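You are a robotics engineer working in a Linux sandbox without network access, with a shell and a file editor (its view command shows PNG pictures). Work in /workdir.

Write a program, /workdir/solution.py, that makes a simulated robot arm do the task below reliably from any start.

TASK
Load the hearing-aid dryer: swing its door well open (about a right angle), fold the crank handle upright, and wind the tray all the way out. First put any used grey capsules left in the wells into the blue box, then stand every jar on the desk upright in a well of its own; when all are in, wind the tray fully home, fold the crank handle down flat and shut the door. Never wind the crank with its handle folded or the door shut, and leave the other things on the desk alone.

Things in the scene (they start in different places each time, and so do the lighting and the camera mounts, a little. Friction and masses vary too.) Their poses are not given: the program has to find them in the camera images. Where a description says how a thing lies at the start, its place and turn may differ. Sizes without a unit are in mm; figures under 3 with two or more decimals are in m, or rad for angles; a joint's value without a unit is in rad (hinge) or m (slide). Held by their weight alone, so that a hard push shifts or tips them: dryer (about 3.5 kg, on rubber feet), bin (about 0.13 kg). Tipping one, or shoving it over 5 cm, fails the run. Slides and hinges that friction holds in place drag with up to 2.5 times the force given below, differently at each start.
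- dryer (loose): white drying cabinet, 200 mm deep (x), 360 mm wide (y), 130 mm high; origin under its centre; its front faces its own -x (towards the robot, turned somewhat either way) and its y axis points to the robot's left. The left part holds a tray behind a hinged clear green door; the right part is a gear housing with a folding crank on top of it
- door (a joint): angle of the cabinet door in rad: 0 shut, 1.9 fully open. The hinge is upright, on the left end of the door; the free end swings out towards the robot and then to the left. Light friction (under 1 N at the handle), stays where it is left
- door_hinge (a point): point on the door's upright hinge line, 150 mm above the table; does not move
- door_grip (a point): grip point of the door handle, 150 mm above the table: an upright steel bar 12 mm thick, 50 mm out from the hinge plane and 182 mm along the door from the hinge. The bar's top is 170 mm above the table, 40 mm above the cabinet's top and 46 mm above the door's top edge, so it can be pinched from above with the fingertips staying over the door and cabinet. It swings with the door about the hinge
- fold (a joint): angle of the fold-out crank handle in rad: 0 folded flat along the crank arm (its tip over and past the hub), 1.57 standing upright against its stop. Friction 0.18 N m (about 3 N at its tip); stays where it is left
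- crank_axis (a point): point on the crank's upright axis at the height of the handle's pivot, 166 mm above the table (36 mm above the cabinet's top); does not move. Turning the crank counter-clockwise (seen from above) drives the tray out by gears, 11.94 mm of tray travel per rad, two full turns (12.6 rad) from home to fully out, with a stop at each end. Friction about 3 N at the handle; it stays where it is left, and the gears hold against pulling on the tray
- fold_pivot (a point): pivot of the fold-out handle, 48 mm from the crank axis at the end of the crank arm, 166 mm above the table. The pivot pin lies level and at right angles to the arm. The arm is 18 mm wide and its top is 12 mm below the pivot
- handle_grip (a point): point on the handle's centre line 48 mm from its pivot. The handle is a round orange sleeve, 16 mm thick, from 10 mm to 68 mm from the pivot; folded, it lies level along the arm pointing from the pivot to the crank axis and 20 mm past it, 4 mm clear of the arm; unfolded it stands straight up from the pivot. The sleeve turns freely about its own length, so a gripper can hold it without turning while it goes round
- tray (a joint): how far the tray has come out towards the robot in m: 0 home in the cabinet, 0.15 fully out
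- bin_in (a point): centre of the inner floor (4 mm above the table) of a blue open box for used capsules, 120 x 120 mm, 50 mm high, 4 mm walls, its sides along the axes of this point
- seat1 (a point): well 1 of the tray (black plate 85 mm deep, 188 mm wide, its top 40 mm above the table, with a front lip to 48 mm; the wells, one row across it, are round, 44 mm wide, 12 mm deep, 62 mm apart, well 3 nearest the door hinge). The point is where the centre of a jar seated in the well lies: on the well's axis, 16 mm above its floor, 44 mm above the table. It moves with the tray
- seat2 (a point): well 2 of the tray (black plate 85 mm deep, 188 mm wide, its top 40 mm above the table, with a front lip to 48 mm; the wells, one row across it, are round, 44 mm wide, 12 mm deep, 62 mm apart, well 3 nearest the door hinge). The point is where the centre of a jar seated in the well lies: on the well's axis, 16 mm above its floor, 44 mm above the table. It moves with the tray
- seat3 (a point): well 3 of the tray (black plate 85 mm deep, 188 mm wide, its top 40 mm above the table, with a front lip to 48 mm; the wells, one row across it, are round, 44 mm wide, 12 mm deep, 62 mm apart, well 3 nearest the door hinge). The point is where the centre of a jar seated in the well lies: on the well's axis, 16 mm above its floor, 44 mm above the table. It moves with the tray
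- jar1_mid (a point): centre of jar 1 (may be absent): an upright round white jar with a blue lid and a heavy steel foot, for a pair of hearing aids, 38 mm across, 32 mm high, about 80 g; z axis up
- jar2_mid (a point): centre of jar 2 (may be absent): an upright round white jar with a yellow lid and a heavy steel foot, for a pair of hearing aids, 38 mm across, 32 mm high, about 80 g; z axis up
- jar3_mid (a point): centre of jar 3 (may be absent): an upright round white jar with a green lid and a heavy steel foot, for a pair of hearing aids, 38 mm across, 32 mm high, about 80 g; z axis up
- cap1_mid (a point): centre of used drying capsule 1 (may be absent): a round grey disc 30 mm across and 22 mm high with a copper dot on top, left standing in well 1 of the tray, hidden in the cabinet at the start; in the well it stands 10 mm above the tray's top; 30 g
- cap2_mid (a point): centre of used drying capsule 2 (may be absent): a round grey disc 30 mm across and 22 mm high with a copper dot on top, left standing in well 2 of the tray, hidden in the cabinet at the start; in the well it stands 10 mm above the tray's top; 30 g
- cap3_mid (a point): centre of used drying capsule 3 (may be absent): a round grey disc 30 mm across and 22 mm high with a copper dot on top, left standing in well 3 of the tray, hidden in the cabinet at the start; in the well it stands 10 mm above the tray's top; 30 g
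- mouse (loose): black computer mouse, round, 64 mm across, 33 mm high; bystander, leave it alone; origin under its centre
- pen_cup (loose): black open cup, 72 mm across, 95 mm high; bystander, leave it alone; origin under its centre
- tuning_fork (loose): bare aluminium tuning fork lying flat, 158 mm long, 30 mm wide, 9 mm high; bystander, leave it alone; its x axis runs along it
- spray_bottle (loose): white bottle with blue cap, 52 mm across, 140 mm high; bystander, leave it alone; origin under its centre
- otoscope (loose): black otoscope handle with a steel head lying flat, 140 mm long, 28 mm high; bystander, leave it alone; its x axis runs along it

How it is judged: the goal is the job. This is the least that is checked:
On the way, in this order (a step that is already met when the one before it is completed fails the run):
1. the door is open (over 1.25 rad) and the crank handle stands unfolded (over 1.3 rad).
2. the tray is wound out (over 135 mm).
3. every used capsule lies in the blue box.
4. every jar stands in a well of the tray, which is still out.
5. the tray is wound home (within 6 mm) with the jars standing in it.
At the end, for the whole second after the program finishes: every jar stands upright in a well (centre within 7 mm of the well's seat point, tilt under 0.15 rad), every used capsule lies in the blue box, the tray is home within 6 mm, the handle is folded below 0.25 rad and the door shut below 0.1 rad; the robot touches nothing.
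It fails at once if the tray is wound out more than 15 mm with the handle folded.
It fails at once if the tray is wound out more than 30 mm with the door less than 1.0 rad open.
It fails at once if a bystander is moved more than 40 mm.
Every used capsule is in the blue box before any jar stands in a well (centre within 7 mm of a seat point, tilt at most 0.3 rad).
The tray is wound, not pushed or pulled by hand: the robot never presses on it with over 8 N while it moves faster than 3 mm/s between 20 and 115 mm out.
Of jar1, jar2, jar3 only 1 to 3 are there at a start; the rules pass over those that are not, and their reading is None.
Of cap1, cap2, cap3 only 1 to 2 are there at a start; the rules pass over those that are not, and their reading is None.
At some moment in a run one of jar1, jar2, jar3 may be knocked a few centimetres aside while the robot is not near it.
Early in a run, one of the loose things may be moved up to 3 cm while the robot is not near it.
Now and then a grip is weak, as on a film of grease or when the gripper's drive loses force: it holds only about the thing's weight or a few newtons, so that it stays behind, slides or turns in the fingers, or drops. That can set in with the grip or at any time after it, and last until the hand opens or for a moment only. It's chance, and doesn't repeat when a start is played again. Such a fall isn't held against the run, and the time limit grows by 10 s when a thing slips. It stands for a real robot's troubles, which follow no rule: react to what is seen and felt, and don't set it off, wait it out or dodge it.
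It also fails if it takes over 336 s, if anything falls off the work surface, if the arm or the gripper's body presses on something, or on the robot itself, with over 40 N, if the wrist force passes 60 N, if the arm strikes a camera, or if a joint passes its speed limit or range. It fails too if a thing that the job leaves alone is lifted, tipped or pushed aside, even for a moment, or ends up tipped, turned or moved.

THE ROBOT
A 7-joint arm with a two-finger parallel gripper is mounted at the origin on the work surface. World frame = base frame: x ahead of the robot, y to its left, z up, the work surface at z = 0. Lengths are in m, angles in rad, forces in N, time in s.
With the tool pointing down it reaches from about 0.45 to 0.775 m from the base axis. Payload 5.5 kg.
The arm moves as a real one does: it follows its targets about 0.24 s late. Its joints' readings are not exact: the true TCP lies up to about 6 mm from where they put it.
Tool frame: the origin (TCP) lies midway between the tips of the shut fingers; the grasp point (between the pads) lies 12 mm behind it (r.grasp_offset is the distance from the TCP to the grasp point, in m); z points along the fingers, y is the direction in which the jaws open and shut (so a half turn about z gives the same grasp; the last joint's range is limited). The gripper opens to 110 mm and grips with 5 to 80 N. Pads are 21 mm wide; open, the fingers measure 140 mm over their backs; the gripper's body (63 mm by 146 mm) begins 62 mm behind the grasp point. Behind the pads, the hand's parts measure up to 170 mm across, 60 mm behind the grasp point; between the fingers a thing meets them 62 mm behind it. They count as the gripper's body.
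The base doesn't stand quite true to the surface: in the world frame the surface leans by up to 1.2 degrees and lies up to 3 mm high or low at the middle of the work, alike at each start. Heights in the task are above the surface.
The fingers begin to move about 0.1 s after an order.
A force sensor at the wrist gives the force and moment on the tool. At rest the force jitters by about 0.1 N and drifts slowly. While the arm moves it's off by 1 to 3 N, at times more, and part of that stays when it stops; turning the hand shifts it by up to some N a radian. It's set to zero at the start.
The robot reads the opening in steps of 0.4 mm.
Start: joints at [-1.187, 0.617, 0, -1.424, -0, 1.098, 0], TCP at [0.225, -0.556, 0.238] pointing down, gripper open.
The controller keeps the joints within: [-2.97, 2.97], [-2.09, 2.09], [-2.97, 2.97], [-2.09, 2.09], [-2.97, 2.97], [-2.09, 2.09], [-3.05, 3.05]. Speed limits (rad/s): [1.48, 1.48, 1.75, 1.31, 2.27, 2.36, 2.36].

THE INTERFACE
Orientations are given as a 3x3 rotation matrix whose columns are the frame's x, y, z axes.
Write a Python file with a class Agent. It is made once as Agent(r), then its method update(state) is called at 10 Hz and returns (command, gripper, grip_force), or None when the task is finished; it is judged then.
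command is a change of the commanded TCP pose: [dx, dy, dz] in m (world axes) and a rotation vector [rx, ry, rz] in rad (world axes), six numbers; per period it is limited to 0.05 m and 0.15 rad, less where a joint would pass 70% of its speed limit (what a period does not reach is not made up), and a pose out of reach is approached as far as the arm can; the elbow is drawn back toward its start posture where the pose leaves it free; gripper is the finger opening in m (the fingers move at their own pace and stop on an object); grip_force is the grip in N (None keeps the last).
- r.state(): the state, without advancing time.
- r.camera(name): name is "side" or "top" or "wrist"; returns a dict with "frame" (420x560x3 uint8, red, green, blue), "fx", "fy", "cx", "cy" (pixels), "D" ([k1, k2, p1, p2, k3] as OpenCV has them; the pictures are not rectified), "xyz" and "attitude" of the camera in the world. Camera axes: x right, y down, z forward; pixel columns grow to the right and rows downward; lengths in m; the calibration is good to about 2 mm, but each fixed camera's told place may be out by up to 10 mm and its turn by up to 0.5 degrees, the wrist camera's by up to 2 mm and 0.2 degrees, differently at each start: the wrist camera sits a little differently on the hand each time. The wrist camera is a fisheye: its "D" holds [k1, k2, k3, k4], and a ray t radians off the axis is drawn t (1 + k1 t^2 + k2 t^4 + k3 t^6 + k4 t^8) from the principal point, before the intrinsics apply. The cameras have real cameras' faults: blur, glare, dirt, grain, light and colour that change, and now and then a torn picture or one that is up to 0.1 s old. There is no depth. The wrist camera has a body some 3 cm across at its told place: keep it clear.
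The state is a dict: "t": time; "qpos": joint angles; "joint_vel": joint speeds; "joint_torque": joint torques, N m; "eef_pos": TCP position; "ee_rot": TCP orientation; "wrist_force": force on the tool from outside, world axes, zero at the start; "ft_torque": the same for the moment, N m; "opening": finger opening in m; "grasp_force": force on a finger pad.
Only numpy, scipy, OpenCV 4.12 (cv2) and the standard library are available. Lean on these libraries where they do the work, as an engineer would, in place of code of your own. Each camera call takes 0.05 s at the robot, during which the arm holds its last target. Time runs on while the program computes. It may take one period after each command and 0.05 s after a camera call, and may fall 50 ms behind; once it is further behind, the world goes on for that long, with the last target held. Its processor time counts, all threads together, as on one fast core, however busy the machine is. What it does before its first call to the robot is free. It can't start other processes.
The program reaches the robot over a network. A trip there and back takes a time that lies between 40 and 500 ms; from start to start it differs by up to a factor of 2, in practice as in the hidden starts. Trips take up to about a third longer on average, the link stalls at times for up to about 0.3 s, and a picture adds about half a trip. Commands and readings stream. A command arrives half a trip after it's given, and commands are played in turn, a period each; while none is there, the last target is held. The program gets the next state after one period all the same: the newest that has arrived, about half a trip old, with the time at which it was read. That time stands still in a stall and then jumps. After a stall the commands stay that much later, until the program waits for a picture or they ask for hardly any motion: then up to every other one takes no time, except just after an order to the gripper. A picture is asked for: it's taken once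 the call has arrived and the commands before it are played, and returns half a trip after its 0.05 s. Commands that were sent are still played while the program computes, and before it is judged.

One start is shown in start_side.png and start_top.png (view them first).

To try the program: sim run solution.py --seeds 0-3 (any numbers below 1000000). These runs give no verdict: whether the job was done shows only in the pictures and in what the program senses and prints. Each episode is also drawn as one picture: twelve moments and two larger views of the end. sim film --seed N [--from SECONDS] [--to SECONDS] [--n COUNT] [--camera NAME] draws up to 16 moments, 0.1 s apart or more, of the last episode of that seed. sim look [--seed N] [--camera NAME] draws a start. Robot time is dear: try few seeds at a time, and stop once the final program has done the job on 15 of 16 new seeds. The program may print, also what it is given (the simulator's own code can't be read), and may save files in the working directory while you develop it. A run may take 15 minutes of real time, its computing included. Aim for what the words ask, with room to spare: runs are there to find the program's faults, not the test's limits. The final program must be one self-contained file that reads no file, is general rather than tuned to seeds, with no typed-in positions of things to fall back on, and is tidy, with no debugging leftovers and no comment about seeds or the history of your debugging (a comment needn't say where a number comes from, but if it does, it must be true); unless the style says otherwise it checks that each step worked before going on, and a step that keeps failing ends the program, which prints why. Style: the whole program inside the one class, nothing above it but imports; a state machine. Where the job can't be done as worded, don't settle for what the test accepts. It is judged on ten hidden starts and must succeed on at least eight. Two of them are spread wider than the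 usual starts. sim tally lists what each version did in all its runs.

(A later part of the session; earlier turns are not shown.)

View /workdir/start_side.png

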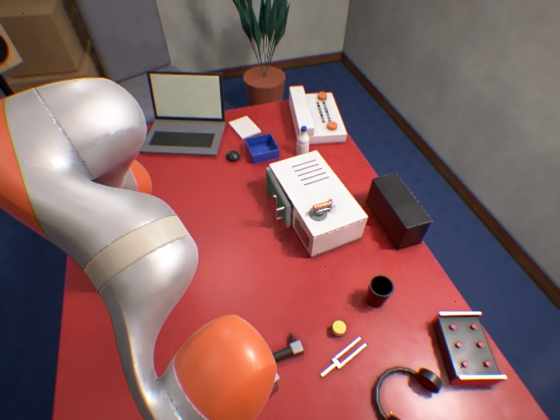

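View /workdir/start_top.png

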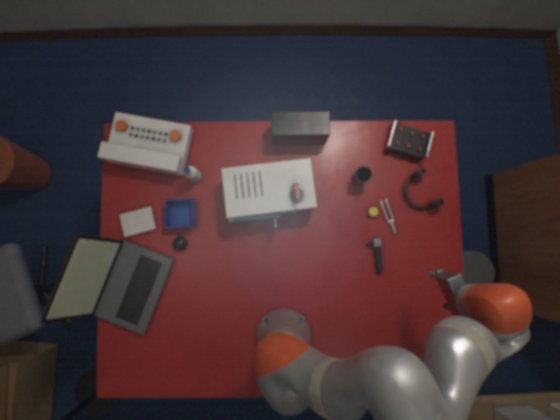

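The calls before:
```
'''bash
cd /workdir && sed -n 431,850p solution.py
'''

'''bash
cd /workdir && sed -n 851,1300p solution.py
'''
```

```text

    def wind(self, goal):
        if self.fold < 1.4:
            fault = yield from self.set_handle(upright=True)
            if fault:
                return fault

        def pose(crank, fold):
            return np.r_[self.handle_point(crank, fold, 0.055) - [0, 0, self.r.grasp_offset], 0, 0]

        self.jaws = 0.05
        yield from self.move(pose(self.crank, self.fold) + [0, 0, 0.045, 0, 0])
        fault = yield from self.take(pose(self.crank, self.fold), 0.016, 25)
        if not fault:
            angles = self.ramp(self.crank, goal + 0.035 * np.sign(goal - self.crank), 0.9)
            folds = np.minimum(self.fold + 0.03 * np.arange(len(angles)), np.pi / 2)
            fault, i = yield from self.guide(list(map(pose, angles, folds)), 0.016)
            self.crank = angles[i]
        yield from self.let_go(0.05, self.CLEAR_HEIGHT)
        if not (yield from self.look_at_crank()):
            return "the crank is not recognised"
        if abs(self.crank - goal) > 0.12:
            return fault or f"the crank stays at {self.crank:.2f} rad"
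        return None

    # ------------------------------------------------------------------ gripping

    def holds(self, width, tolerance=0.004):
        return abs(self.state["opening"] - width) < tolerance

    def grip_is_weak(self):
        return self.state["grasp_force"] < self.grip_force / 3

    def shut_jaws(self):
        """Shut the jaws and wait until they have stopped."""
        self.jaws = 0.0
        before = self.state["opening"]
        yield from self.wait(2.0, lambda: self.state["opening"] < before - 0.002)
        for _ in range(12):
            before = self.state["opening"]
            yield from self.wait(0.15)
            if abs(self.state["opening"] - before) < 0.0006:
                break

    def take(self, pose, width, force, speed=0.06, tolerance=0.004):
        """Lower the open jaws to pose and shut them on something of the given width."""
        self.zero_force()
        if not (yield from self.move(pose, speed=speed, limit=8)):
            return "the fingers met something on the way down"
        self.zero_force()
        opening, self.grip_force = self.jaws, force
        yield from self.shut_jaws()
        if self.holds(width, tolerance) and self.grip_is_weak():
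            print(f"{self.state['t']:.0f} s, {self.step.__name__}: the grip feels weak; gripping again.")
            yield from self.let_go(opening, 0)
            yield from self.shut_jaws()
        if not self.holds(width, tolerance):
            return f"the jaws shut to {self.state['opening'] * 1000:.0f} mm"
        return None

    def pick_up(self, pose, width, speed=0.06, tolerance=0.004):
        """Take a loose thing and lift it a little; if that fails, back off with open jaws."""
        opening = self.jaws
        fault = yield from self.take(pose, width, 20, speed, tolerance)
        if not fault:
            yield from self.move(pose + [0, 0, 0.025, 0, 0], speed=0.05)
            if not self.holds(width, tolerance):
                fault = "the load slipped from the fingers as they rose"
            elif self.grip_is_weak():
                fault = "the grip grew weak"
                yield from self.move(pose + [0, 0, 0.001, 0, 0], speed=0.05, limit=5)
        if fault:
            yield from self.let_go(opening, 0.11)
        return fault

    def carry(self, goal):
        """Take the held jar round the cabinet's front corner to above goal; False if it is lost.

        It goes low, so that a fall does little harm, unless the survey shows the tall cup in the way.
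        """
        ends = self.pose(), goal
        route = np.array([ends[0], *(np.r_[min(end[0], self.tray[0]), end[1:]] for end in ends), ends[1]])
        track = np.vstack([np.linspace(a, b, 30) for a, b in zip(route, route[1:])])[:, None, :3] * [1, 1, 0]
        swept = self.project(self.survey, track + self.cylinder((0, 0, 0.06), 0.05, 0.03))
        tall_map, _ = self.clutter_maps(self.survey, self.tray)
        route[:, 2] = 0.125 if self.sample(tall_map, swept).max() > 1 else 0.082
        route[:, 2] += 0.05 * np.abs(route[:, 4]).max()

        def lost():
            return not self.holds(2 * self.JAR_RADIUS, 0.008)

        if (yield from self.travel(*route, speed=0.16, until=lost)):
            yield from self.move(route[-1])
        return not lost()

    def let_go(self, opening, height):
        self.jaws = opening
        yield from self.wait(2.0, lambda: self.state["opening"] > opening - 0.003)
        yield from self.rise(height, speed=0.12)

    def guide(self, poses, width):
        """Lead a held handle along poses, giving way to forces across the path.

        Returns the fault, if any, and the index of the last pose reached with the handle held.
        """
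        poses = np.array(poses)
        tangents = np.gradient(poses[:, :3], axis=0)
        tangents /= np.linalg.norm(tangents, axis=1, keepdims=True) + 1e-12
        give, weak = np.zeros(5), 0
        for i, pose in enumerate(poses):
            first = max(0, i - 25)
            tcp = self.to_local(self.state["eef_pos"]) - give[:3]
            reached = first + np.argmin(np.linalg.norm(poses[first:i + 1, :3] - tcp, axis=1))
            force = self.force()
            if not self.holds(width):
                return "the handle slipped from the fingers", reached
            weak = weak + 1 if self.grip_is_weak() else 0
            if weak > 3:
                return "the grip grew weak", reached
            if np.linalg.norm(force) > 25:
                return "the handle resists too much", reached
            across = force - tangents[reached] * (force @ tangents[reached])
            give[:3] = np.clip(give[:3] + 1e-4 * self.PERIOD * across, -0.006, 0.006)
            yield self.command(pose + give)
        yield from self.settle(0.003)
        return None if self.holds(width) else "the handle slipped from the fingers", len(poses) - 1

    # ------------------------------------------------------------------ motion

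    def set_dryer(self, pose):
        """Set the dryer's world pose (x, y, z, yaw)."""
        self.dryer = np.array(pose, float)
        self.axes = Rotation.from_euler("zyx", [pose[3], *self.DESK_LEAN]).as_matrix()

    def shift_dryer(self, x, y, z, yaw):
        self.set_dryer(np.r_[self.to_world([x, y, z]), self.dryer[3] + yaw])

    def to_world(self, points):
        return np.asarray(points) @ self.axes.T + self.dryer[:3]

    def to_local(self, points):
        return (np.asarray(points) - self.dryer[:3]) @ self.axes

    def zero_force(self):
        self.force_zero = np.array(self.state["wrist_force"])

    def force(self):
        return (self.state["wrist_force"] - self.force_zero) @ self.axes

    @staticmethod
    def hand_axes(yaw, tilt):
        return Rotation.from_euler("ZY", [yaw, np.pi + tilt]).as_matrix()

    def bearing(self, point):
        """Direction from the base to point: the yaw at which the last joint is centred."""
        x, y, _ = self.to_world(point)
        return np.arctan2(y, x) - self.dryer[3]

    def leaned_axes(self, pose):
        """The hand's axes at pose: too near the base, it leans outward to stay within reach."""
        pos, rot = self.to_world(pose[:3]), self.axes @ self.hand_axes(*pose[3:])
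        lack = self.MIN_WRIST_REACH - np.linalg.norm(pos - self.WRIST_TO_TCP * rot[:, 2] - self.SHOULDER)
        lean = np.array([-pos[1], pos[0], 0]) / np.hypot(*pos[:2]) * max(lack, 0) / self.WRIST_TO_TCP
        return self.axes.T @ Rotation.from_rotvec(lean).as_matrix() @ rot

    def command(self, pose):
        """The command that makes pose the target."""
        pos, rot = self.to_world(pose[:3]), self.axes @ self.leaned_axes(pose)
        change = np.r_[pos - self.sent_pos, Rotation.from_matrix(rot @ self.sent_rot.T).as_rotvec()]
        self.sent_pos, self.sent_rot, self.sent_tilt = pos, rot, pose[4]
        return change

    def pose(self):
        """The hand pose last commanded."""
        point = self.to_local(self.sent_pos)
        jaw = self.sent_rot[:, 1] @ self.axes
        centre = self.bearing(point)
        yaw = centre + (np.arctan2(-jaw[0], jaw[1]) - centre + np.pi) % (2 * np.pi) - np.pi
        return np.r_[point, yaw, self.sent_tilt]

    @staticmethod
    def ease(samples, window):
        """Round off the start, the corners and the end of a sampled path."""
        padded = np.concatenate([[samples[0]] * (window // 2), samples, [samples[-1]] * (window // 2)])
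        return uniform_filter1d(padded, window, axis=0, mode="nearest")[1:]

    def ramp(self, start, goal, rate):
        return self.ease(np.linspace(start, goal, int(abs(goal - start) / rate / self.PERIOD) + 2), 7)

    def travel(self, *poses, speed=SPEED, until=lambda: False):
        """Pass through poses; False if until() stopped the hand on the way."""
        samples = [self.pose()]
        for pose in np.array(poses, float):
            change = pose - samples[-1]
            time = max(np.linalg.norm(change[:3]) / speed, abs(change[3]) / self.TURN_RATE,
                       abs(change[4]) / 0.4)
            samples.extend(np.linspace(samples[-1], pose, int(time / self.PERIOD) + 2)[1:])
        for pose in self.ease(samples, 3):
            if until():
                return False
            yield self.command(pose)
        return True

    def move(self, *poses, speed=SPEED, limit=np.inf):
        """Travel and come to rest at the last pose; False if an upward force above limit stopped the hand."""
        free = yield from self.travel(*poses, speed=speed, until=lambda: self.force()[2] > limit)
        arrived = free and (yield from self.settle(0.0006, limit))
        if not free or self.force()[2] > limit:
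            yield from self.back_off()
            return False
        if not arrived and limit == np.inf:
            # The controller drops what a period does not reach: make that up.
            self.sent_pos, self.sent_rot = np.array(self.state["eef_pos"]), np.array(self.state["ee_rot"])
            yield from self.travel(poses[-1], speed=0.1)
            yield from self.settle(0.0006)
        return True

    def back_off(self):
        """Ease off a contact, and note its place and its peak force."""
        point, forces = self.to_local(self.state["eef_pos"]), []
        for _ in range(5):
            forces.append(self.force())
            yield self.command(np.r_[point + [0, 0, 0.001], self.pose()[3:]])
        self.contact = point, max(forces, key=np.linalg.norm)

    @staticmethod
    def at_height(pose, height):
        return np.r_[pose[:2], height, pose[3:]]

    def rise(self, height, speed=SPEED):
        pose = self.pose()
        if pose[2] < height:
            yield from self.travel(self.at_height(pose, height), speed=speed)

    def wait(self, seconds, until=lambda: False):
        end = self.state["t"] + seconds
        while self.state["t"] < end and not until():
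            yield np.zeros(6)
        return until()

    def settle(self, tolerance, limit=np.inf):
        def arrived():
            return (np.linalg.norm(self.state["eef_pos"] - self.sent_pos) < tolerance
                    and np.abs(self.state["ee_rot"] - self.sent_rot).max() < 10 * tolerance
                    and np.abs(self.state["joint_vel"]).max() < 0.03)

        return (yield from self.wait(1.8, lambda: arrived() or self.force()[2] > limit))

    # ------------------------------------------------------------------ finding the dryer's parts

    def look(self, *poses, opening=WIDE):
        self.jaws = opening
        yield from self.move(*poses)
        return self.shoot("wrist")

    def survey_dryer(self):
        """Find the dryer in a view of its whole top."""
        shot = yield from self.look([-0.07, 0, 0.38, 0, 0])
        self.pad_shots.append(shot)
        self.calibrate_mount()
        x, y, yaw = self.find_rectangle(shot, "white", self.CABINET, self.CABINET_TOP, 0.3)
        self.shift_dryer(x, y, 0, yaw)
        return self.fit_dryer(shot, 0.01)

    def look_at_dryer(self, pose):
        """A picture from pose to which the dryer has been fitted anew, or None."""
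        for _ in range(2):
            shot = yield from self.look(pose)
            if self.fit_dryer(shot, 0.001):
                return shot
            if not (yield from self.survey_dryer()):
                break
        return None

    def calibrate_mount(self):
        """Find how the wrist camera really sits on the hand from the open fingers' outlines."""
        edges = []
        for y in (-self.WIDE / 2, self.WIDE / 2):
            corners = [(-0.0103, 1.2 * y, 0), (-0.0103, y, 0), (0.0103, y, 0), (0.0103, y, -0.025)]
            edges += [self.line(a, b, 10) for a, b in zip(corners, corners[1:])]

        def place(error, points, shot):
            return self.to_local(shot["tcp"] + (points - error) @ shot["hand"].T)

        self.mount_error = np.zeros(3)
        shots = [dict(shot, clear=np.ones_like(shot["clear"])) for shot in self.pad_shots]
        error, quality = self.fit_edges(shots, None, np.vstack(edges), place, np.zeros(3),
                                        [0.002] * 3, (8, 5, 3))
        if quality > 0.5:
            self.mount_error = error

    def fit_dryer(self, shot, height_spread):
        top = self.CABINET_TOP
        edges = [self.rectangle((0, 0, top), self.CABINET, 40)]
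        for y in self.VENTS_Y:
            edges += [self.line((-0.03, y + 0.0025, top), (0.07, y + 0.0025, top), 3),
                      self.line((0.07, y - 0.0025, top), (-0.03, y - 0.0025, top), 3)]

        def place(x, points, _):
            # x is the pose and how far an overexposed top seems to swell past its outline.
            outward = np.sign(points) * (np.abs(points) > np.r_[self.CABINET, 1] / 2 - 1e-6)
            return self.turned(points + x[4] * outward + [0, 0, x[2]], x[0], x[1], x[3])

        x, quality = self.fit_edges([shot], "white", np.vstack(edges), place, np.zeros(5),
                                    [0.01, 0.01, height_spread, 0.05, 0.001], (12, 6, 3))
        if quality < 0.7:
            return False
        self.shift_dryer(*x[:4])
        # The top also serves as the wrist camera's white card.
        card = self.sample(shot["image"], self.project(shot, self.grid((0, 0, top), 0.09, 0.01)))
        white = np.median(card, axis=(0, 1)) + 1
        shot["image"] *= white[1] / white
        self.white_balance *= white[1] / white
        return True

    def measure_door(self, shot):
        """The door angle at which the outlines of the door and its handle match the picture best."""
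        def at(along, out, z):
            return self.door_point(0, along, out, z)

        along, out = self.BAR
        edges = [self.line(at(0.06, 0.015, 0.124), at(0.204, 0.015, 0.124), 16),
                 self.line(at(0.14, 0.003, 0.124), at(0.204, 0.003, 0.124), 8),
                 self.circle(at(along, out, 0.170), 0.006, 16)]
        edges += [self.line(at(along + side, 0.018, z), at(along + side, 0.042, z), 4)
                  for side in (-0.004, 0.004) for z in (0.045, 0.097)]
        hinge = np.r_[self.HINGE, 0]
        angles = np.arange(max(0, self.door - 0.6), min(1.9, self.door + 0.6), 0.004)
        turns = Rotation.from_rotvec(np.outer(angles, [0, 0, -1])).as_matrix()
        swung = np.einsum("aij,nkj->anki", turns, np.vstack(edges) - hinge) + hinge
        pixels, _, slopes = self.edge_profiles(shot, None, swung.reshape(-1, 2, 3), np.arange(-1.5, 2))
        strength = slopes.max(axis=1) * self.in_view(shot, pixels)
        score = (strength / (strength + 5)).reshape(len(angles), -1).mean(axis=1)
        # Where glare hides the door, the angle at which it was last felt wins.
        return angles[np.argmax(uniform_filter1d(score, 3) - 0.3 * np.clip(abs(angles - self.door), 0, 0.25))]

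    def measure_crank(self, shot):
        """Fit the crank and fold angles to the orange sleeve's silhouette."""
        region = self.silhouette(shot, self.cylinder(self.CRANK - [0, 0, 0.01], 0.062, 0.082))
        orange = self.feature(shot, "orange") * region
        level = np.sort(orange, axis=None)[-150]
        mask = (orange > max(0.3 * level, 0.02)).astype(np.uint8)
        mask = cv2.morphologyEx(cv2.morphologyEx(mask, cv2.MORPH_CLOSE, self.disc(7)), cv2.MORPH_OPEN, self.disc(4))
        count, labels, stats, _ = cv2.connectedComponentsWithStats(mask)
        if count < 2:
            return False
        blob = np.argwhere(labels == 1 + np.argmax(stats[1:, cv2.CC_STAT_AREA]))[:, ::-1]
        ring = self.circle((0, 0, 0), 1.0, 24)[:, 0, :2]
        extents = (blob @ ring.T).max(axis=0)

        def misfit(x):
            # Seen end on, the sleeve's side mirrors the cabinet: a share of its length is pale.
            crank, fold, blur, pale = x
            lengths = self.SLEEVE[0] + 0.05 * pale * np.sin(fold) ** 4, self.SLEEVE[1]
            foot, tip = (self.handle_point(crank, fold, length) for length in lengths)
            pin = np.array([-np.sin(crank), np.cos(crank), 0])
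            rim = 0.008 * ring @ [pin, np.cross(pin, tip - foot) / np.linalg.norm(tip - foot)]
            outline = self.project(shot, np.vstack([foot + rim, tip + rim]))
            return np.r_[(outline @ ring.T).max(axis=0) + blur - extents, pale]

        guesses = [(self.crank + turn, fold, 0, 0.3) for turn in np.arange(-3, 3.2, 0.3)
                   for fold in (0.05, 0.5, 1.0, 1.5)]
        guesses.sort(key=lambda x: np.abs(misfit(x)).sum())
        bounds = ([-np.inf, 0, -3, 0], [np.inf, np.pi / 2, 3, 1])
        best = min((least_squares(misfit, x, bounds=bounds, loss="soft_l1", max_nfev=20)
                    for x in guesses[:4]), key=lambda fit: fit.cost)
        if np.abs(best.fun).mean() > 2.5:
            return False
        self.crank += (best.x[0] - self.crank + np.pi) % (2 * np.pi) - np.pi
        self.fold = best.x[1]
        return True

    def well(self, index):
        return self.tray + [0, (index - 1) * self.WELL_PITCH, 0]

    def free_well(self):
        return max(set(range(3)) - set(self.seated.values()))

    def look_at_tray(self):
        """A picture of the wound-out tray to which it has been fitted anew, or None."""
        expected = self.TRAY_HOME - [self.GEAR * self.crank, 0, 0]
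        view = np.array([expected[0], expected[1] + 0.035, self.tray_view_height, self.TRAY_YAW, 0])
        yield from self.rise(view[2] if self.over_tray(self.pose()[:3]) else self.CLEAR_HEIGHT)
        shot = yield from self.look(self.at_height(view, min(self.pose()[2], self.CLEAR_HEIGHT)), view)
        outline = self.rectangle((-0.003, 0, 0), (0.091, 0.188), 20)
        outline[:20, :, 2] += 0.008  # The front lip.
        tray, quality = self.fit_edges([shot], "tray", outline, lambda x, points, _: points + x,
                                       expected, [0.003, 0.003, 0.002], (10, 6, 4))
        if quality < 0.4:
            self.tray_view_height += 0.02
            return None
        # Blur makes the black plate look smaller, and so lower, than it is.
        self.tray = np.r_[tray[:2], max(tray[2] + 0.001, expected[2])]
        return shot

    # ------------------------------------------------------------------ finding the loose things

    def view_of(self, point):
        """The hand pose from which the camera looks down on point and its surroundings."""
        return [point[0] + 0.018, point[1] + 0.055, self.CLEAR_HEIGHT, self.TRAY_YAW, 0]

    def look_at_jar(self, colour, guess):
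        """A picture from right above the jar near guess, and the top of its lid (or None)."""
        aside = 0.0
        for _ in range(3):
            shot = yield from self.look(self.view_of(guess + [0, aside, 0]))
            lid = self.find_lid(shot, colour, guess, 0.12)
            if lid is None:  # Glare may have bleached the lid: its outline will do.
                outline, quality = self.fit_lid(shot, guess)
                lid = outline if quality > 0.75 and self.covers_desk(shot, outline) else None
            if lid is None and not aside:
                aside = -0.08
            elif lid is not None and np.linalg.norm(lid - guess) > 0.015:
                guess = lid
            else:
                break
        return shot, lid

    def find_spots(self, shot, feature, centre, reach, radius):
        """Spots of about the given radius within reach of centre: (strength, point), best first."""
```

```text
        cell = radius / 8
        points = self.grid(centre, reach + 3 * radius, cell)
        pixels = self.project(shot, points)
        plan = self.sample(self.feature(shot, feature), pixels)
        narrow = cv2.morphologyEx(plan, cv2.MORPH_TOPHAT, self.disc(13))
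        strength = cv2.GaussianBlur(cv2.erode(narrow, self.disc(4)), (0, 0), 2.5)
        peaks = ((strength == cv2.dilate(strength, self.disc(8))) & (strength > 0.01)
                 & (self.sample(shot["clear"], pixels) > 0.5) & self.within_reach(points)
                 & (np.linalg.norm(points - centre, axis=2) < reach))
        return sorted(zip(strength[peaks], points[peaks]), key=lambda spot: -spot[0])

    def fit_disc(self, shot, feature, centre, radius):
        """Centre of a level disc at centre's height, and the quality of the fit."""
        x, quality = self.fit_edges([shot], feature, self.circle((0, 0, 0), 1.0, 48),
                                    lambda x, points, _: points * x[2] + [x[0], x[1], centre[2]],
                                    [*centre[:2], radius], [0.005, 0.005, 0.0003], (10, 5, 3))
        return np.r_[x[:2], centre[2]], quality * (abs(x[2] - radius) < 0.0025)

    def fit_lid(self, shot, centre):
        return self.fit_disc(shot, None, centre, self.JAR_RADIUS)

    def fit_slanting_lid(self, shot, centre):
        """Correct a well-known lid, mainly in height. Its near edge, where its side shows, is left out."""
        rim = self.circle((0, 0, 0), 1.0, 64)
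        away = (centre - self.to_local(shot["xyz"]))[:2]
        far = rim[rim[:, 0, :2] @ away > -0.3 * np.linalg.norm(away)]
        x, quality = self.fit_edges([shot], None, far, lambda x, points, _: points * x[3] + x[:3],
                                    [*centre, self.JAR_RADIUS], [0.001, 0.001, 0.003, 0.002], (10, 5, 3))
        return x[:3], quality

    def slide(self, shot, point, height):
        """The point at height on the line of sight through point."""
        eye = self.to_local(shot["xyz"])
        return eye + (point - eye) * (height - eye[2]) / (point[2] - eye[2])

    def over_tray(self, point):
        return np.all(np.abs(point - self.tray)[:2] < (0.052, 0.103))

    def may_be_lid(self, point):
        """The jars are on this side of the open door; the blue things beyond it are no lids."""
        return point[1] < self.HINGE[1] + 0.02 and all(
            np.linalg.norm(point - other) > 0.02 for other in self.false_lids)

    def find_lid(self, shot, colour, centre, reach):
        """Top of the lid of an upright jar of the given colour within reach of centre, or None."""
        centre = np.r_[centre[:2], self.JAR_HEIGHT]
        for strength, spot in self.find_spots(shot, colour, centre, reach, self.JAR_RADIUS)[:6]:
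            raised = self.slide(shot, spot, self.tray[2] + self.JAR_HEIGHT - self.WELL_DEPTH / 2)
            if strength > 0.06 and self.may_be_lid(spot):
                lid, quality = self.fit_lid(shot, raised if self.over_tray(raised) else spot)
                if quality > 0.55:
                    return lid
        return None

    def locate_jars(self, shot, fixed):
        """Lids of the unseated jars that the wrist's picture shows, or both fixed cameras' do."""
        centre = np.r_[self.to_local([0.5, 0, 0])[:2], self.JAR_HEIGHT]
        jars = {}
        for colour in (colour for colour in self.COLOURS if colour not in self.seated):
            lid = self.find_lid(shot, colour, centre, 0.6)
            if lid is None and fixed:
                spots = (self.find_spots(view, colour, centre, 0.6, self.JAR_RADIUS) for view in fixed)
                lid = self.agreed(*([spot for strength, spot in found if strength > 0.05 and self.may_be_lid(spot)]
                                    for found in spots))
            if lid is not None:
                jars[colour] = lid
        return jars

    def ring_values(self, shot, feature, centre, radius):
        return self.sample(self.feature(shot, feature), self.project(shot, self.circle(centre, radius, 24)))

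    def covers_desk(self, shot, lid):
        """Whether none of the desk's red shows where the lid should be."""
        return self.ring_values(shot, "red", lid, self.JAR_RADIUS - 0.005).max() < 0.2

    def stands_out(self, shot, top):
        """Whether something lighter than the black plate around it has its top there."""
        plate = self.tray + self.block((-0.036, -0.088, 0), (0.036, 0.088, 0), 0.004)
        near = plate[np.abs(np.linalg.norm(plate - self.slide(shot, top, self.tray[2]), axis=1) - 0.034) < 0.008]
        around = self.sample(self.feature(shot, "light"), self.project(shot, near[None]))
        return np.median(self.ring_values(shot, "light", top, 0.007)) - np.percentile(around, 65) > 0.15

    def find_capsule_in_well(self, shot, well):
        top = self.well(well) + [0, 0, self.CAPSULE_HEIGHT - self.WELL_DEPTH]
        for strength, spot in self.find_spots(shot, "copper", top, 0.009, 0.009)[:1]:
            if strength > 0.05:
                return self.fit_disc(shot, "copper", spot, 0.009)[0]
        if self.stands_out(shot, top):  # Glare can bleach the copper dot.
            centre, quality = self.fit_disc(shot, "white", top, self.CAPSULE_RADIUS + 0.0005)
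            if quality > 0.7 and np.linalg.norm(centre - top) < 0.008:
                return centre
        return None

    def find_capsule_on_tray(self, shot):
        """Where the fingertips should go for a capsule that lies anyhow on the tray, or None."""
        top = np.array([0, 0, 0.018])
        spots = [spot for well in range(3) if self.stands_out(shot, self.well(well) + top)
                 for spot in self.find_spots(shot, "grey", self.well(well) + top, 0.012, 0.014)]
        shot["new"] = self.feature(shot, "grey") - self.feature(self.tidy_tray, "grey")
        shot["new"] = np.maximum(shot["new"] - np.median(shot["new"]), 0)
        for strength, spot in spots + self.find_spots(shot, "new", self.tray + top, 0.12, 0.014):
            if strength > 0.12 and self.over_tray(spot):
                return np.r_[spot[:2], self.tray[2] + 0.011]
        return None

    def find_new_things(self, shot, tidy, least):
        """Small grey things on the desk that the tidy picture does not show, clearest first."""
        shot["new"] = np.maximum(self.feature(shot, "neutral") - self.feature(tidy, "neutral"), 0)
        centre = np.r_[(self.tray[:2] + self.box[:2]) / 2, self.CAPSULE_HEIGHT]
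        return [spot for strength, spot in self.find_spots(shot, "new", centre, 0.5, self.CAPSULE_RADIUS)
                if strength > least and not self.in_box(spot)
                and not self.over_tray(self.slide(shot, spot, self.tray[2]))]

    def look_for_capsule(self):
        """A picture of a fallen capsule, and where the fingertips should go for it (or None)."""
        shot = yield from self.look_at_tray()
        spot = shot and self.find_capsule_on_tray(shot)
        if spot is not None:
            return shot, spot
        spots = self.find_new_things(shot, self.tidy_tray, 0.12) if shot else []
        for view, tidy in self.tidy_views:
            if not spots:
                yield from self.rise(self.CLEAR_HEIGHT)
                shot = yield from self.look(view)
                spots = self.find_new_things(shot, tidy, 0.12)
        if not spots:
            guess = self.agreed(*(self.find_new_things(self.shoot(tidy["name"]), tidy, 0.05)
                                  for tidy in self.tidy_fixed))
            if guess is not None:
                shot = yield from self.look(self.view_of(guess))
                spots = [spot for strength, spot in self.find_spots(shot, "neutral", guess, 0.04, 0.014)
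                         if strength > 0.15]
        return shot, np.r_[spots[0][:2], 0.011] if spots else None

    @staticmethod
    def agreed(top, side):
        """The first of the top camera's points that the side camera sees too, or None."""
        return next((a for a in top for b in side if np.linalg.norm(a - b) < 0.035), None)

    def fit_box(self, shot):
        size = (self.BOX_SIDE, self.BOX_SIDE)

        def place(x, points, _):
            # x is the pose and a scale, which takes up blur and any error in the rim's height.
            return self.turned(points * [x[3], x[3], 1], *x[:3])

        guess = [*self.find_rectangle(shot, "blue", size, self.BOX_HEIGHT, 0.8), 1]
        x, quality = self.fit_edges([shot], "blue", self.rectangle((0, 0, self.BOX_HEIGHT), size, 15),
                                    place, guess, [0.005, 0.005, 0.05, 0.02], (6, 3))
        self.box = x[:3]
        return quality > 0.5

    def find_bottle(self, shot):
        """Top of the spray bottle's blue cap, if it stands near the box."""
        for strength, spot in self.find_spots(shot, "blue", np.r_[self.box[:2], self.BOTTLE_HEIGHT], 0.25, 0.013):
            if strength > 0.12 and not self.in_box(self.slide(shot, spot, self.BOX_HEIGHT), 0.01):
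                return spot
        return None

    def in_box(self, point, margin=0.0):
        offset = self.turned(point - np.r_[self.box[:2], 0], 0, 0, -self.box[2])
        return np.abs(offset[:2]).max() < self.BOX_SIDE / 2 + margin

    def count_boxed(self, shot):
        spots = self.find_spots(shot, "not blue", np.r_[self.box[:2], 0.024], 0.08, 0.014)
        self.box_contents = [spot for strength, spot in spots if strength > 0.3 and self.in_box(spot)]
        return len(self.box_contents)

    @staticmethod
    def turned(points, x, y, yaw):
        return np.asarray(points) @ Rotation.from_euler("z", yaw).as_matrix().T + [x, y, 0]

    @staticmethod
    def block(low, high, cell=0.008):
        """Points that fill a box."""
        steps = [np.linspace(a, b, int(np.ceil((b - a) / cell)) + 1) for a, b in zip(low, high)]
        return np.stack(np.meshgrid(*steps), -1).reshape(-1, 3)

    def obstacles(self):
        """Known things as upright blocks: x, y, yaw, half length, half width, height."""
        wall = self.BOX_SIDE / 2 - 0.002
        bottle = [] if self.bottle is None else [(*self.bottle[:2], 0, 0.034, 0.034, self.BOTTLE_HEIGHT)]
        return [*bottle,
                (0, 0, 0, 2, 2, 0.002),  # The desk.
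                (0, 0, 0, *np.divide(self.CABINET, 2), self.CABINET_TOP),
                (*self.CRANK[:2], 0, 0.03, 0.03, 0.16),
                (*self.handle_point(self.crank, self.fold, 0)[:2], 0, 0.012, 0.012, 0.235),
                (*self.door_point(self.door, 0.102, 0.009, 0)[:2], -self.door, 0.007, 0.102, 0.124),
                (*self.door_point(self.door, 0.182, 0.035, 0)[:2], -self.door, 0.021, 0.006, 0.17),
                (*self.tray[:2], 0, 0.0425, 0.094, 0.04),
                (self.tray[0] - 0.0455, self.tray[1], 0, 0.003, 0.094, 0.048),
                *((*self.turned([wall, 0, 0], *self.box[:2], yaw)[:2], yaw, 0.002, wall, self.BOX_HEIGHT)
                  for yaw in self.box[2] + np.arange(4) * np.pi / 2)]

    def clutter_maps(self, shot, tcp):
        """Images of what it costs to put the hand's body, and its fingers, where bystanders show."""
        redness, brightness = self.feature(shot, "red"), shot["image"][..., 0]
        foreign = (redness < 0.4 * np.percentile(redness[shot["clear"]], 70)) & shot["clear"]
        for known in (self.cylinder(np.r_[tcp[:2], 0], 0.024, tcp[2] + 0.018),
                      self.turned(self.block((-0.067, -0.067, 0), (0.067, 0.067, 0.054), 1), *self.box),
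                      self.tray + self.block((-0.054, -0.1, -0.03), (0.048, 0.1, 0.02), 1),
                      self.block((-0.104, -0.184, 0), (0.104, 0.184, self.CABINET_TOP), 0.04)):
            foreign &= ~self.silhouette(shot, known)
        # Glare is foreign too, but neither dark nor sharp. Only broad things can be tall.
        dark = foreign & (brightness < 0.7 * np.median(brightness[shot["clear"]]))
        sharp = foreign & (cv2.morphologyEx(redness, cv2.MORPH_GRADIENT, self.disc(5)) > 0.12)
        narrow = self.disc(0.014 * shot["fx"] / (self.to_local(shot["xyz"])[2] - 0.09))
        broad, broad_dark = (cv2.morphologyEx(mask.astype(np.uint8), cv2.MORPH_OPEN, narrow)
                             for mask in (foreign, dark))
        return (broad + 100.0 * broad_dark).astype(np.float32), 50 * (dark | sharp).astype(np.float32)

    def choose_grasp(self, shot, tcp, opening, tilts=(0,), slack=0.0):
        """The hand pose at tcp that keeps best clear of everything, and how crowded it still is.

        Crowding is 0 with room all round and infinite if the hand would touch a known thing.
        slack is how far the hand may be shifted across the jaws.
        """
        tall_map, low_map = self.clutter_maps(shot, tcp)
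        mount = (shot["xyz"] - shot["tcp"]) @ shot["hand"]
        body = self.block((-0.032 - slack, -0.073, -0.072), (0.032 + slack, 0.073, -0.072))
        finger = self.block((-0.011, opening / 2, -0.012), (0.011, opening / 2 + 0.015, 0), 0.004)
        solid = np.vstack([body, finger, finger * [1, -1, 1], mount + self.block([-0.018] * 3, [0.018] * 3, 0.02)])
        body_room = self.block((-0.044 - slack, -0.085, -0.072), (0.044 + slack, 0.085, -0.072))
        finger_room = self.block((-0.017, opening / 2, -0.012), (0.017, opening / 2 + 0.022, 0), 0.004)
        rooms = ((tall_map, body_room), (low_map, np.vstack([finger_room, finger_room * [1, -1, 1]])))
        blocks = [((x, y, 0), Rotation.from_euler("z", yaw).as_matrix(), size)
                  for x, y, yaw, *size in self.obstacles()]

        def crowding(yaw, tilt):
            axes = self.leaned_axes(np.r_[tcp, yaw, tilt])
            points = tcp + solid @ axes.T
            gap = min((np.abs((points - middle) @ turn) - size).max(axis=1).min() for middle, turn, size in blocks)
            if gap < 0.002:
                return np.inf
            return (max(0, 0.01 - gap) / 0.005) ** 2 + max(0, abs(axes[2, 1]) - 0.03) + sum(
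                self.sample(chart, self.project(shot, tcp + room[None] @ axes.T)).mean() for chart, room in rooms)

        yaws = self.TRAY_YAW + np.arange(-16, 40) * np.pi / 24
        options = [(yaw, tilt) for yaw in yaws if abs(yaw - self.bearing(tcp)) < 2.8 for tilt in tilts]
        best = min(options, key=lambda x: crowding(*x) + 0.001 * abs(x[0] - self.TRAY_YAW) + 5 * abs(x[1]))
        return np.r_[tcp, best], crowding(*best)

    # ------------------------------------------------------------------ image tools

    def shoot(self, name):
        """Take a picture, with a mask of the pixels that the hand does not hide."""
        shot = dict(self.r.camera(name), name=name)
        self.state = self.r.state()
        shot["image"] = cv2.GaussianBlur(shot["frame"].astype(np.float32), (0, 0), 1.0)
        shot["clear"] = np.pad(np.ones(np.subtract(shot["frame"].shape[:2], 8), bool), 4)
        if name == "wrist":
            shot["tcp"], shot["hand"] = np.array(self.state["eef_pos"]), np.array(self.state["ee_rot"])
            shot["image"] *= self.white_balance
            rows, columns = np.indices(shot["clear"].shape)
            shot["clear"] &= rows < 342 - 28 * (columns / 280 - 1) ** 2  # The gripper's body.
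            gap = self.state["opening"] / 2 - 0.002
            finger = np.array([(x, gap + y, z) for x in (-0.014, 0.014)
                               for y, z in ((0, 0.002), (0.019, 0.002), (0, -0.06), (0.024, -0.06))])
            for side in (-1, 1):
                corners = shot["tcp"] + (finger * [1, side, 1]) @ shot["hand"].T
                shot["clear"] &= ~self.silhouette(shot, self.to_local(corners))
        return shot

    def project(self, shot, points):
        points = np.asarray(points, float)
        origin, lens = shot["xyz"], cv2.projectPoints
        if shot["name"] == "wrist":
            origin, lens = origin + shot["hand"] @ self.mount_error, cv2.fisheye.projectPoints
        rays = (self.to_world(points.reshape(-1, 1, 3)) - origin) @ shot["attitude"]
        # Rays far outside the field of view must not fold back into the picture.
        rays[..., 2] = np.maximum(rays[..., 2], 0.6 * np.linalg.norm(rays[..., :2], axis=-1))
        matrix = np.array([[shot["fx"], 0, shot["cx"]], [0, shot["fy"], shot["cy"]], [0, 0, 1]])
        pixels = lens(rays, np.zeros(3), np.zeros(3), matrix, np.asarray(shot["D"], float))[0]
        return pixels.reshape(points.shape[:-1] + (2,))

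    @staticmethod
    def sample(image, pixels):
        return cv2.remap(image.astype(np.float32, copy=False), pixels.astype(np.float32), None,
                         cv2.INTER_LINEAR, borderMode=cv2.BORDER_REPLICATE)

    @staticmethod
    def disc(radius):
        return cv2.getStructuringElement(cv2.MORPH_ELLIPSE, (2 * round(radius) + 1,) * 2)

    def in_view(self, shot, pixels):
        return self.sample(shot["clear"], pixels[None])[0] > 0.99

    def silhouette(self, shot, points):
        mask = np.zeros(shot["frame"].shape[:2], np.uint8)
        hull = cv2.convexHull(np.round(self.project(shot, points)).astype(np.int32))
        return cv2.fillConvexPoly(mask, hull, 1) > 0

    @staticmethod
    def feature(shot, name):
        """An image that is high where the picture has the named colour."""
        if name not in shot:
            r, g, b = cv2.split(shot["image"])
            most = np.maximum(np.maximum(r, g), b)

            def tint(excess):
                return np.maximum(excess, 0) / (most + 30)

            shot[name] = {
                "white": lambda: g / 255,
                "light": lambda: np.log(np.maximum(g, b) + 20),
                "grey": lambda: np.log(np.minimum(r, g) + 20),
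                "neutral": lambda: (np.minimum(r, g) + 5) / (most + 5),
                "not blue": lambda: np.log((r + 20) / (b + 20)),
                "dark": lambda: -np.log(most + 20),
                "tray": lambda: (0.7 * g - r) / 255,
                "red": lambda: tint(r - g),
                "blue": lambda: tint(b - r - 2 * np.maximum(g - b, 0)),
                "green": lambda: tint(g - np.maximum(r, b)),
                "yellow": lambda: tint(g - b - 0.7 * np.abs(r - g)),
                "orange": lambda: tint(np.minimum(g - b, 3 * (r - g))),
                "copper": lambda: tint(r - b),
            }[name]()
        return shot[name]

    # Outlines are arrays of short directed pieces; what they enclose lies to their left.

    @staticmethod
    def line(a, b, count):
        share = np.linspace(0.08, 0.92, count)[:, None, None] + np.array([[0], [0.01]])
        return np.asarray(a) + share * np.subtract(b, a)

    def rectangle(self, centre, size, count):
        corners = [np.add(centre, (x * size[0] / 2, y * size[1] / 2, 0))
                   for x, y in ((-1, -1), (1, -1), (1, 1), (-1, 1))]
        return np.vstack([self.line(corners[i - 1], corners[i], count) for i in range(4)])

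    @staticmethod
    def circle(centre, radius, count):
        angle = np.linspace(0, 2 * np.pi, count, endpoint=False)[:, None] + [0, 0.01]
        return np.asarray(centre) + radius * np.stack([np.cos(angle), np.sin(angle), 0 * angle], -1)

    def cylinder(self, foot, radius, height):
        rim = self.circle(foot, radius, 24)[:, 0]
        return np.vstack([rim, rim + [0, 0, height]])

    def edge_profiles(self, shot, feature, edges, offsets):
        """Pixels and outward normals of edges, and the picture's fall at offsets along the normals.

        With feature None, any change of colour counts as a fall.
        """
        ends = self.project(shot, edges)
        pixels, along = ends[:, 0], ends[:, 1] - ends[:, 0]
        normals = along[:, ::-1] * [-1, 1] / (np.linalg.norm(along, axis=1, keepdims=True) + 1e-12)
        spots = pixels[:, None] + offsets[:, None] * normals[:, None]
        image = self.feature(shot, feature) if feature else shot["image"]
        fall = self.sample(image, spots - normals[:, None]) - self.sample(image, spots + normals[:, None])
        return pixels, normals, fall if feature else np.linalg.norm(fall, axis=2)

    def fit_edges(self, shots, feature, edges, place, guess, spread, widths):
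        """Fit x so that place(x, edges, shot) lies on the pictures' edges.

        The search narrows through widths (pixels); spread says how far x may be from guess.
        Returns x and the share of the visible edge points that agree with it.
        """
        guess, spread = np.array(guess, float), np.array(spread)
        change = np.zeros(len(guess))
        for width in widths:
            offsets = np.arange(-width, width + 0.1, 0.25)
            matches, visible = [], 0
            for shot in shots:
                placed = place(guess + change * spread, edges.reshape(-1, 3), shot).reshape(edges.shape)
                pixels, normals, slopes = self.edge_profiles(shot, feature, placed, offsets)
                found = offsets[uniform_filter1d(slopes, 5, axis=1).argmax(axis=1)]
                targets = pixels + found[:, None] * normals
                seen = self.in_view(shot, pixels) & self.in_view(shot, targets)
                good = seen & (np.abs(found) < width) & (slopes.max(axis=1) > 0.01)
                visible += seen.sum()
                if good.any():
                    matches.append((shot, edges[good, 0], targets[good], normals[good]))
            if not matches or visible < 12:
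                return guess, 0.0

            def distances(step):
                return np.concatenate([((self.project(s, place(guess + step * spread, p, s)) - q) * n).sum(1)
                                       for s, p, q, n in matches])

            def misfit(step):
                # Cauchy loss for the edges only: the pull toward guess stays quadratic.
                ratio = distances(step) / (width / 4)
                return np.r_[width / 4 * np.sign(ratio) * np.sqrt(np.log1p(ratio ** 2)), step]

            change = least_squares(misfit, change, method="lm", ftol=1e-4, max_nfev=100).x
        return guess + change * spread, np.sum(np.abs(distances(change)) < 1.2) / visible

    @staticmethod
    def grid(centre, half, cell):
        """A level square of points about centre; x runs down its rows and y along them."""
        steps = np.arange(-round(half / cell), round(half / cell) + 1) * cell
        x, y = np.meshgrid(steps, steps, indexing="ij")
        return np.stack([x, y, 0 * x], -1) + centre

    def within_reach(self, points):
        world = self.to_world(points)
        distance = np.hypot(world[..., 0], world[..., 1])
        return (distance > 0.3) & (distance < 0.84) & (world[..., 0] > 0.15)

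    def workspace(self, height, cell):
        """A grid of points at height above the desk that covers the arm's reach."""
        return self.grid(np.r_[self.to_local([0.55, 0, 0])[:2], height], 0.72, cell)

    def find_rectangle(self, shot, feature, size, height, max_yaw):
        """(x, y, yaw) of the level rectangle within reach that stands out most on all four sides."""
        cell, band = 0.005, 3
        points = self.workspace(height, cell)
        plan = self.sample(self.feature(shot, feature), self.project(shot, points))
        layers = np.dstack([plan, self.within_reach(points), points[..., :2]]).astype(np.float32)
        rows, columns = (round(side / cell / 2) for side in size)
        best = (-1.0,)
        for yaw in np.arange(-max_yaw, max_yaw, 0.04):
            turn = cv2.getRotationMatrix2D((len(plan) // 2,) * 2, -np.degrees(yaw), 1)
            turned, allowed, x, y = cv2.split(cv2.warpAffine(layers, turn, plan.shape))
            score = 0
            for axis, half, window in ((0, rows, (2 * columns - 1, band)), (1, columns, (band, 2 * rows - 1))):
                strip = cv2.blur(turned, window)
                for side in (-1, 1):
                    step = np.roll(strip, side * (half - 2), axis) - np.roll(strip, side * (half + 2), axis)
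                    score = score + np.sqrt(np.maximum(step, 0)) * (allowed > 0.5)
            i = np.argmax(score)
            best = max(best, (score.flat[i], x.flat[i], y.flat[i], yaw))
        return best[1:]
```

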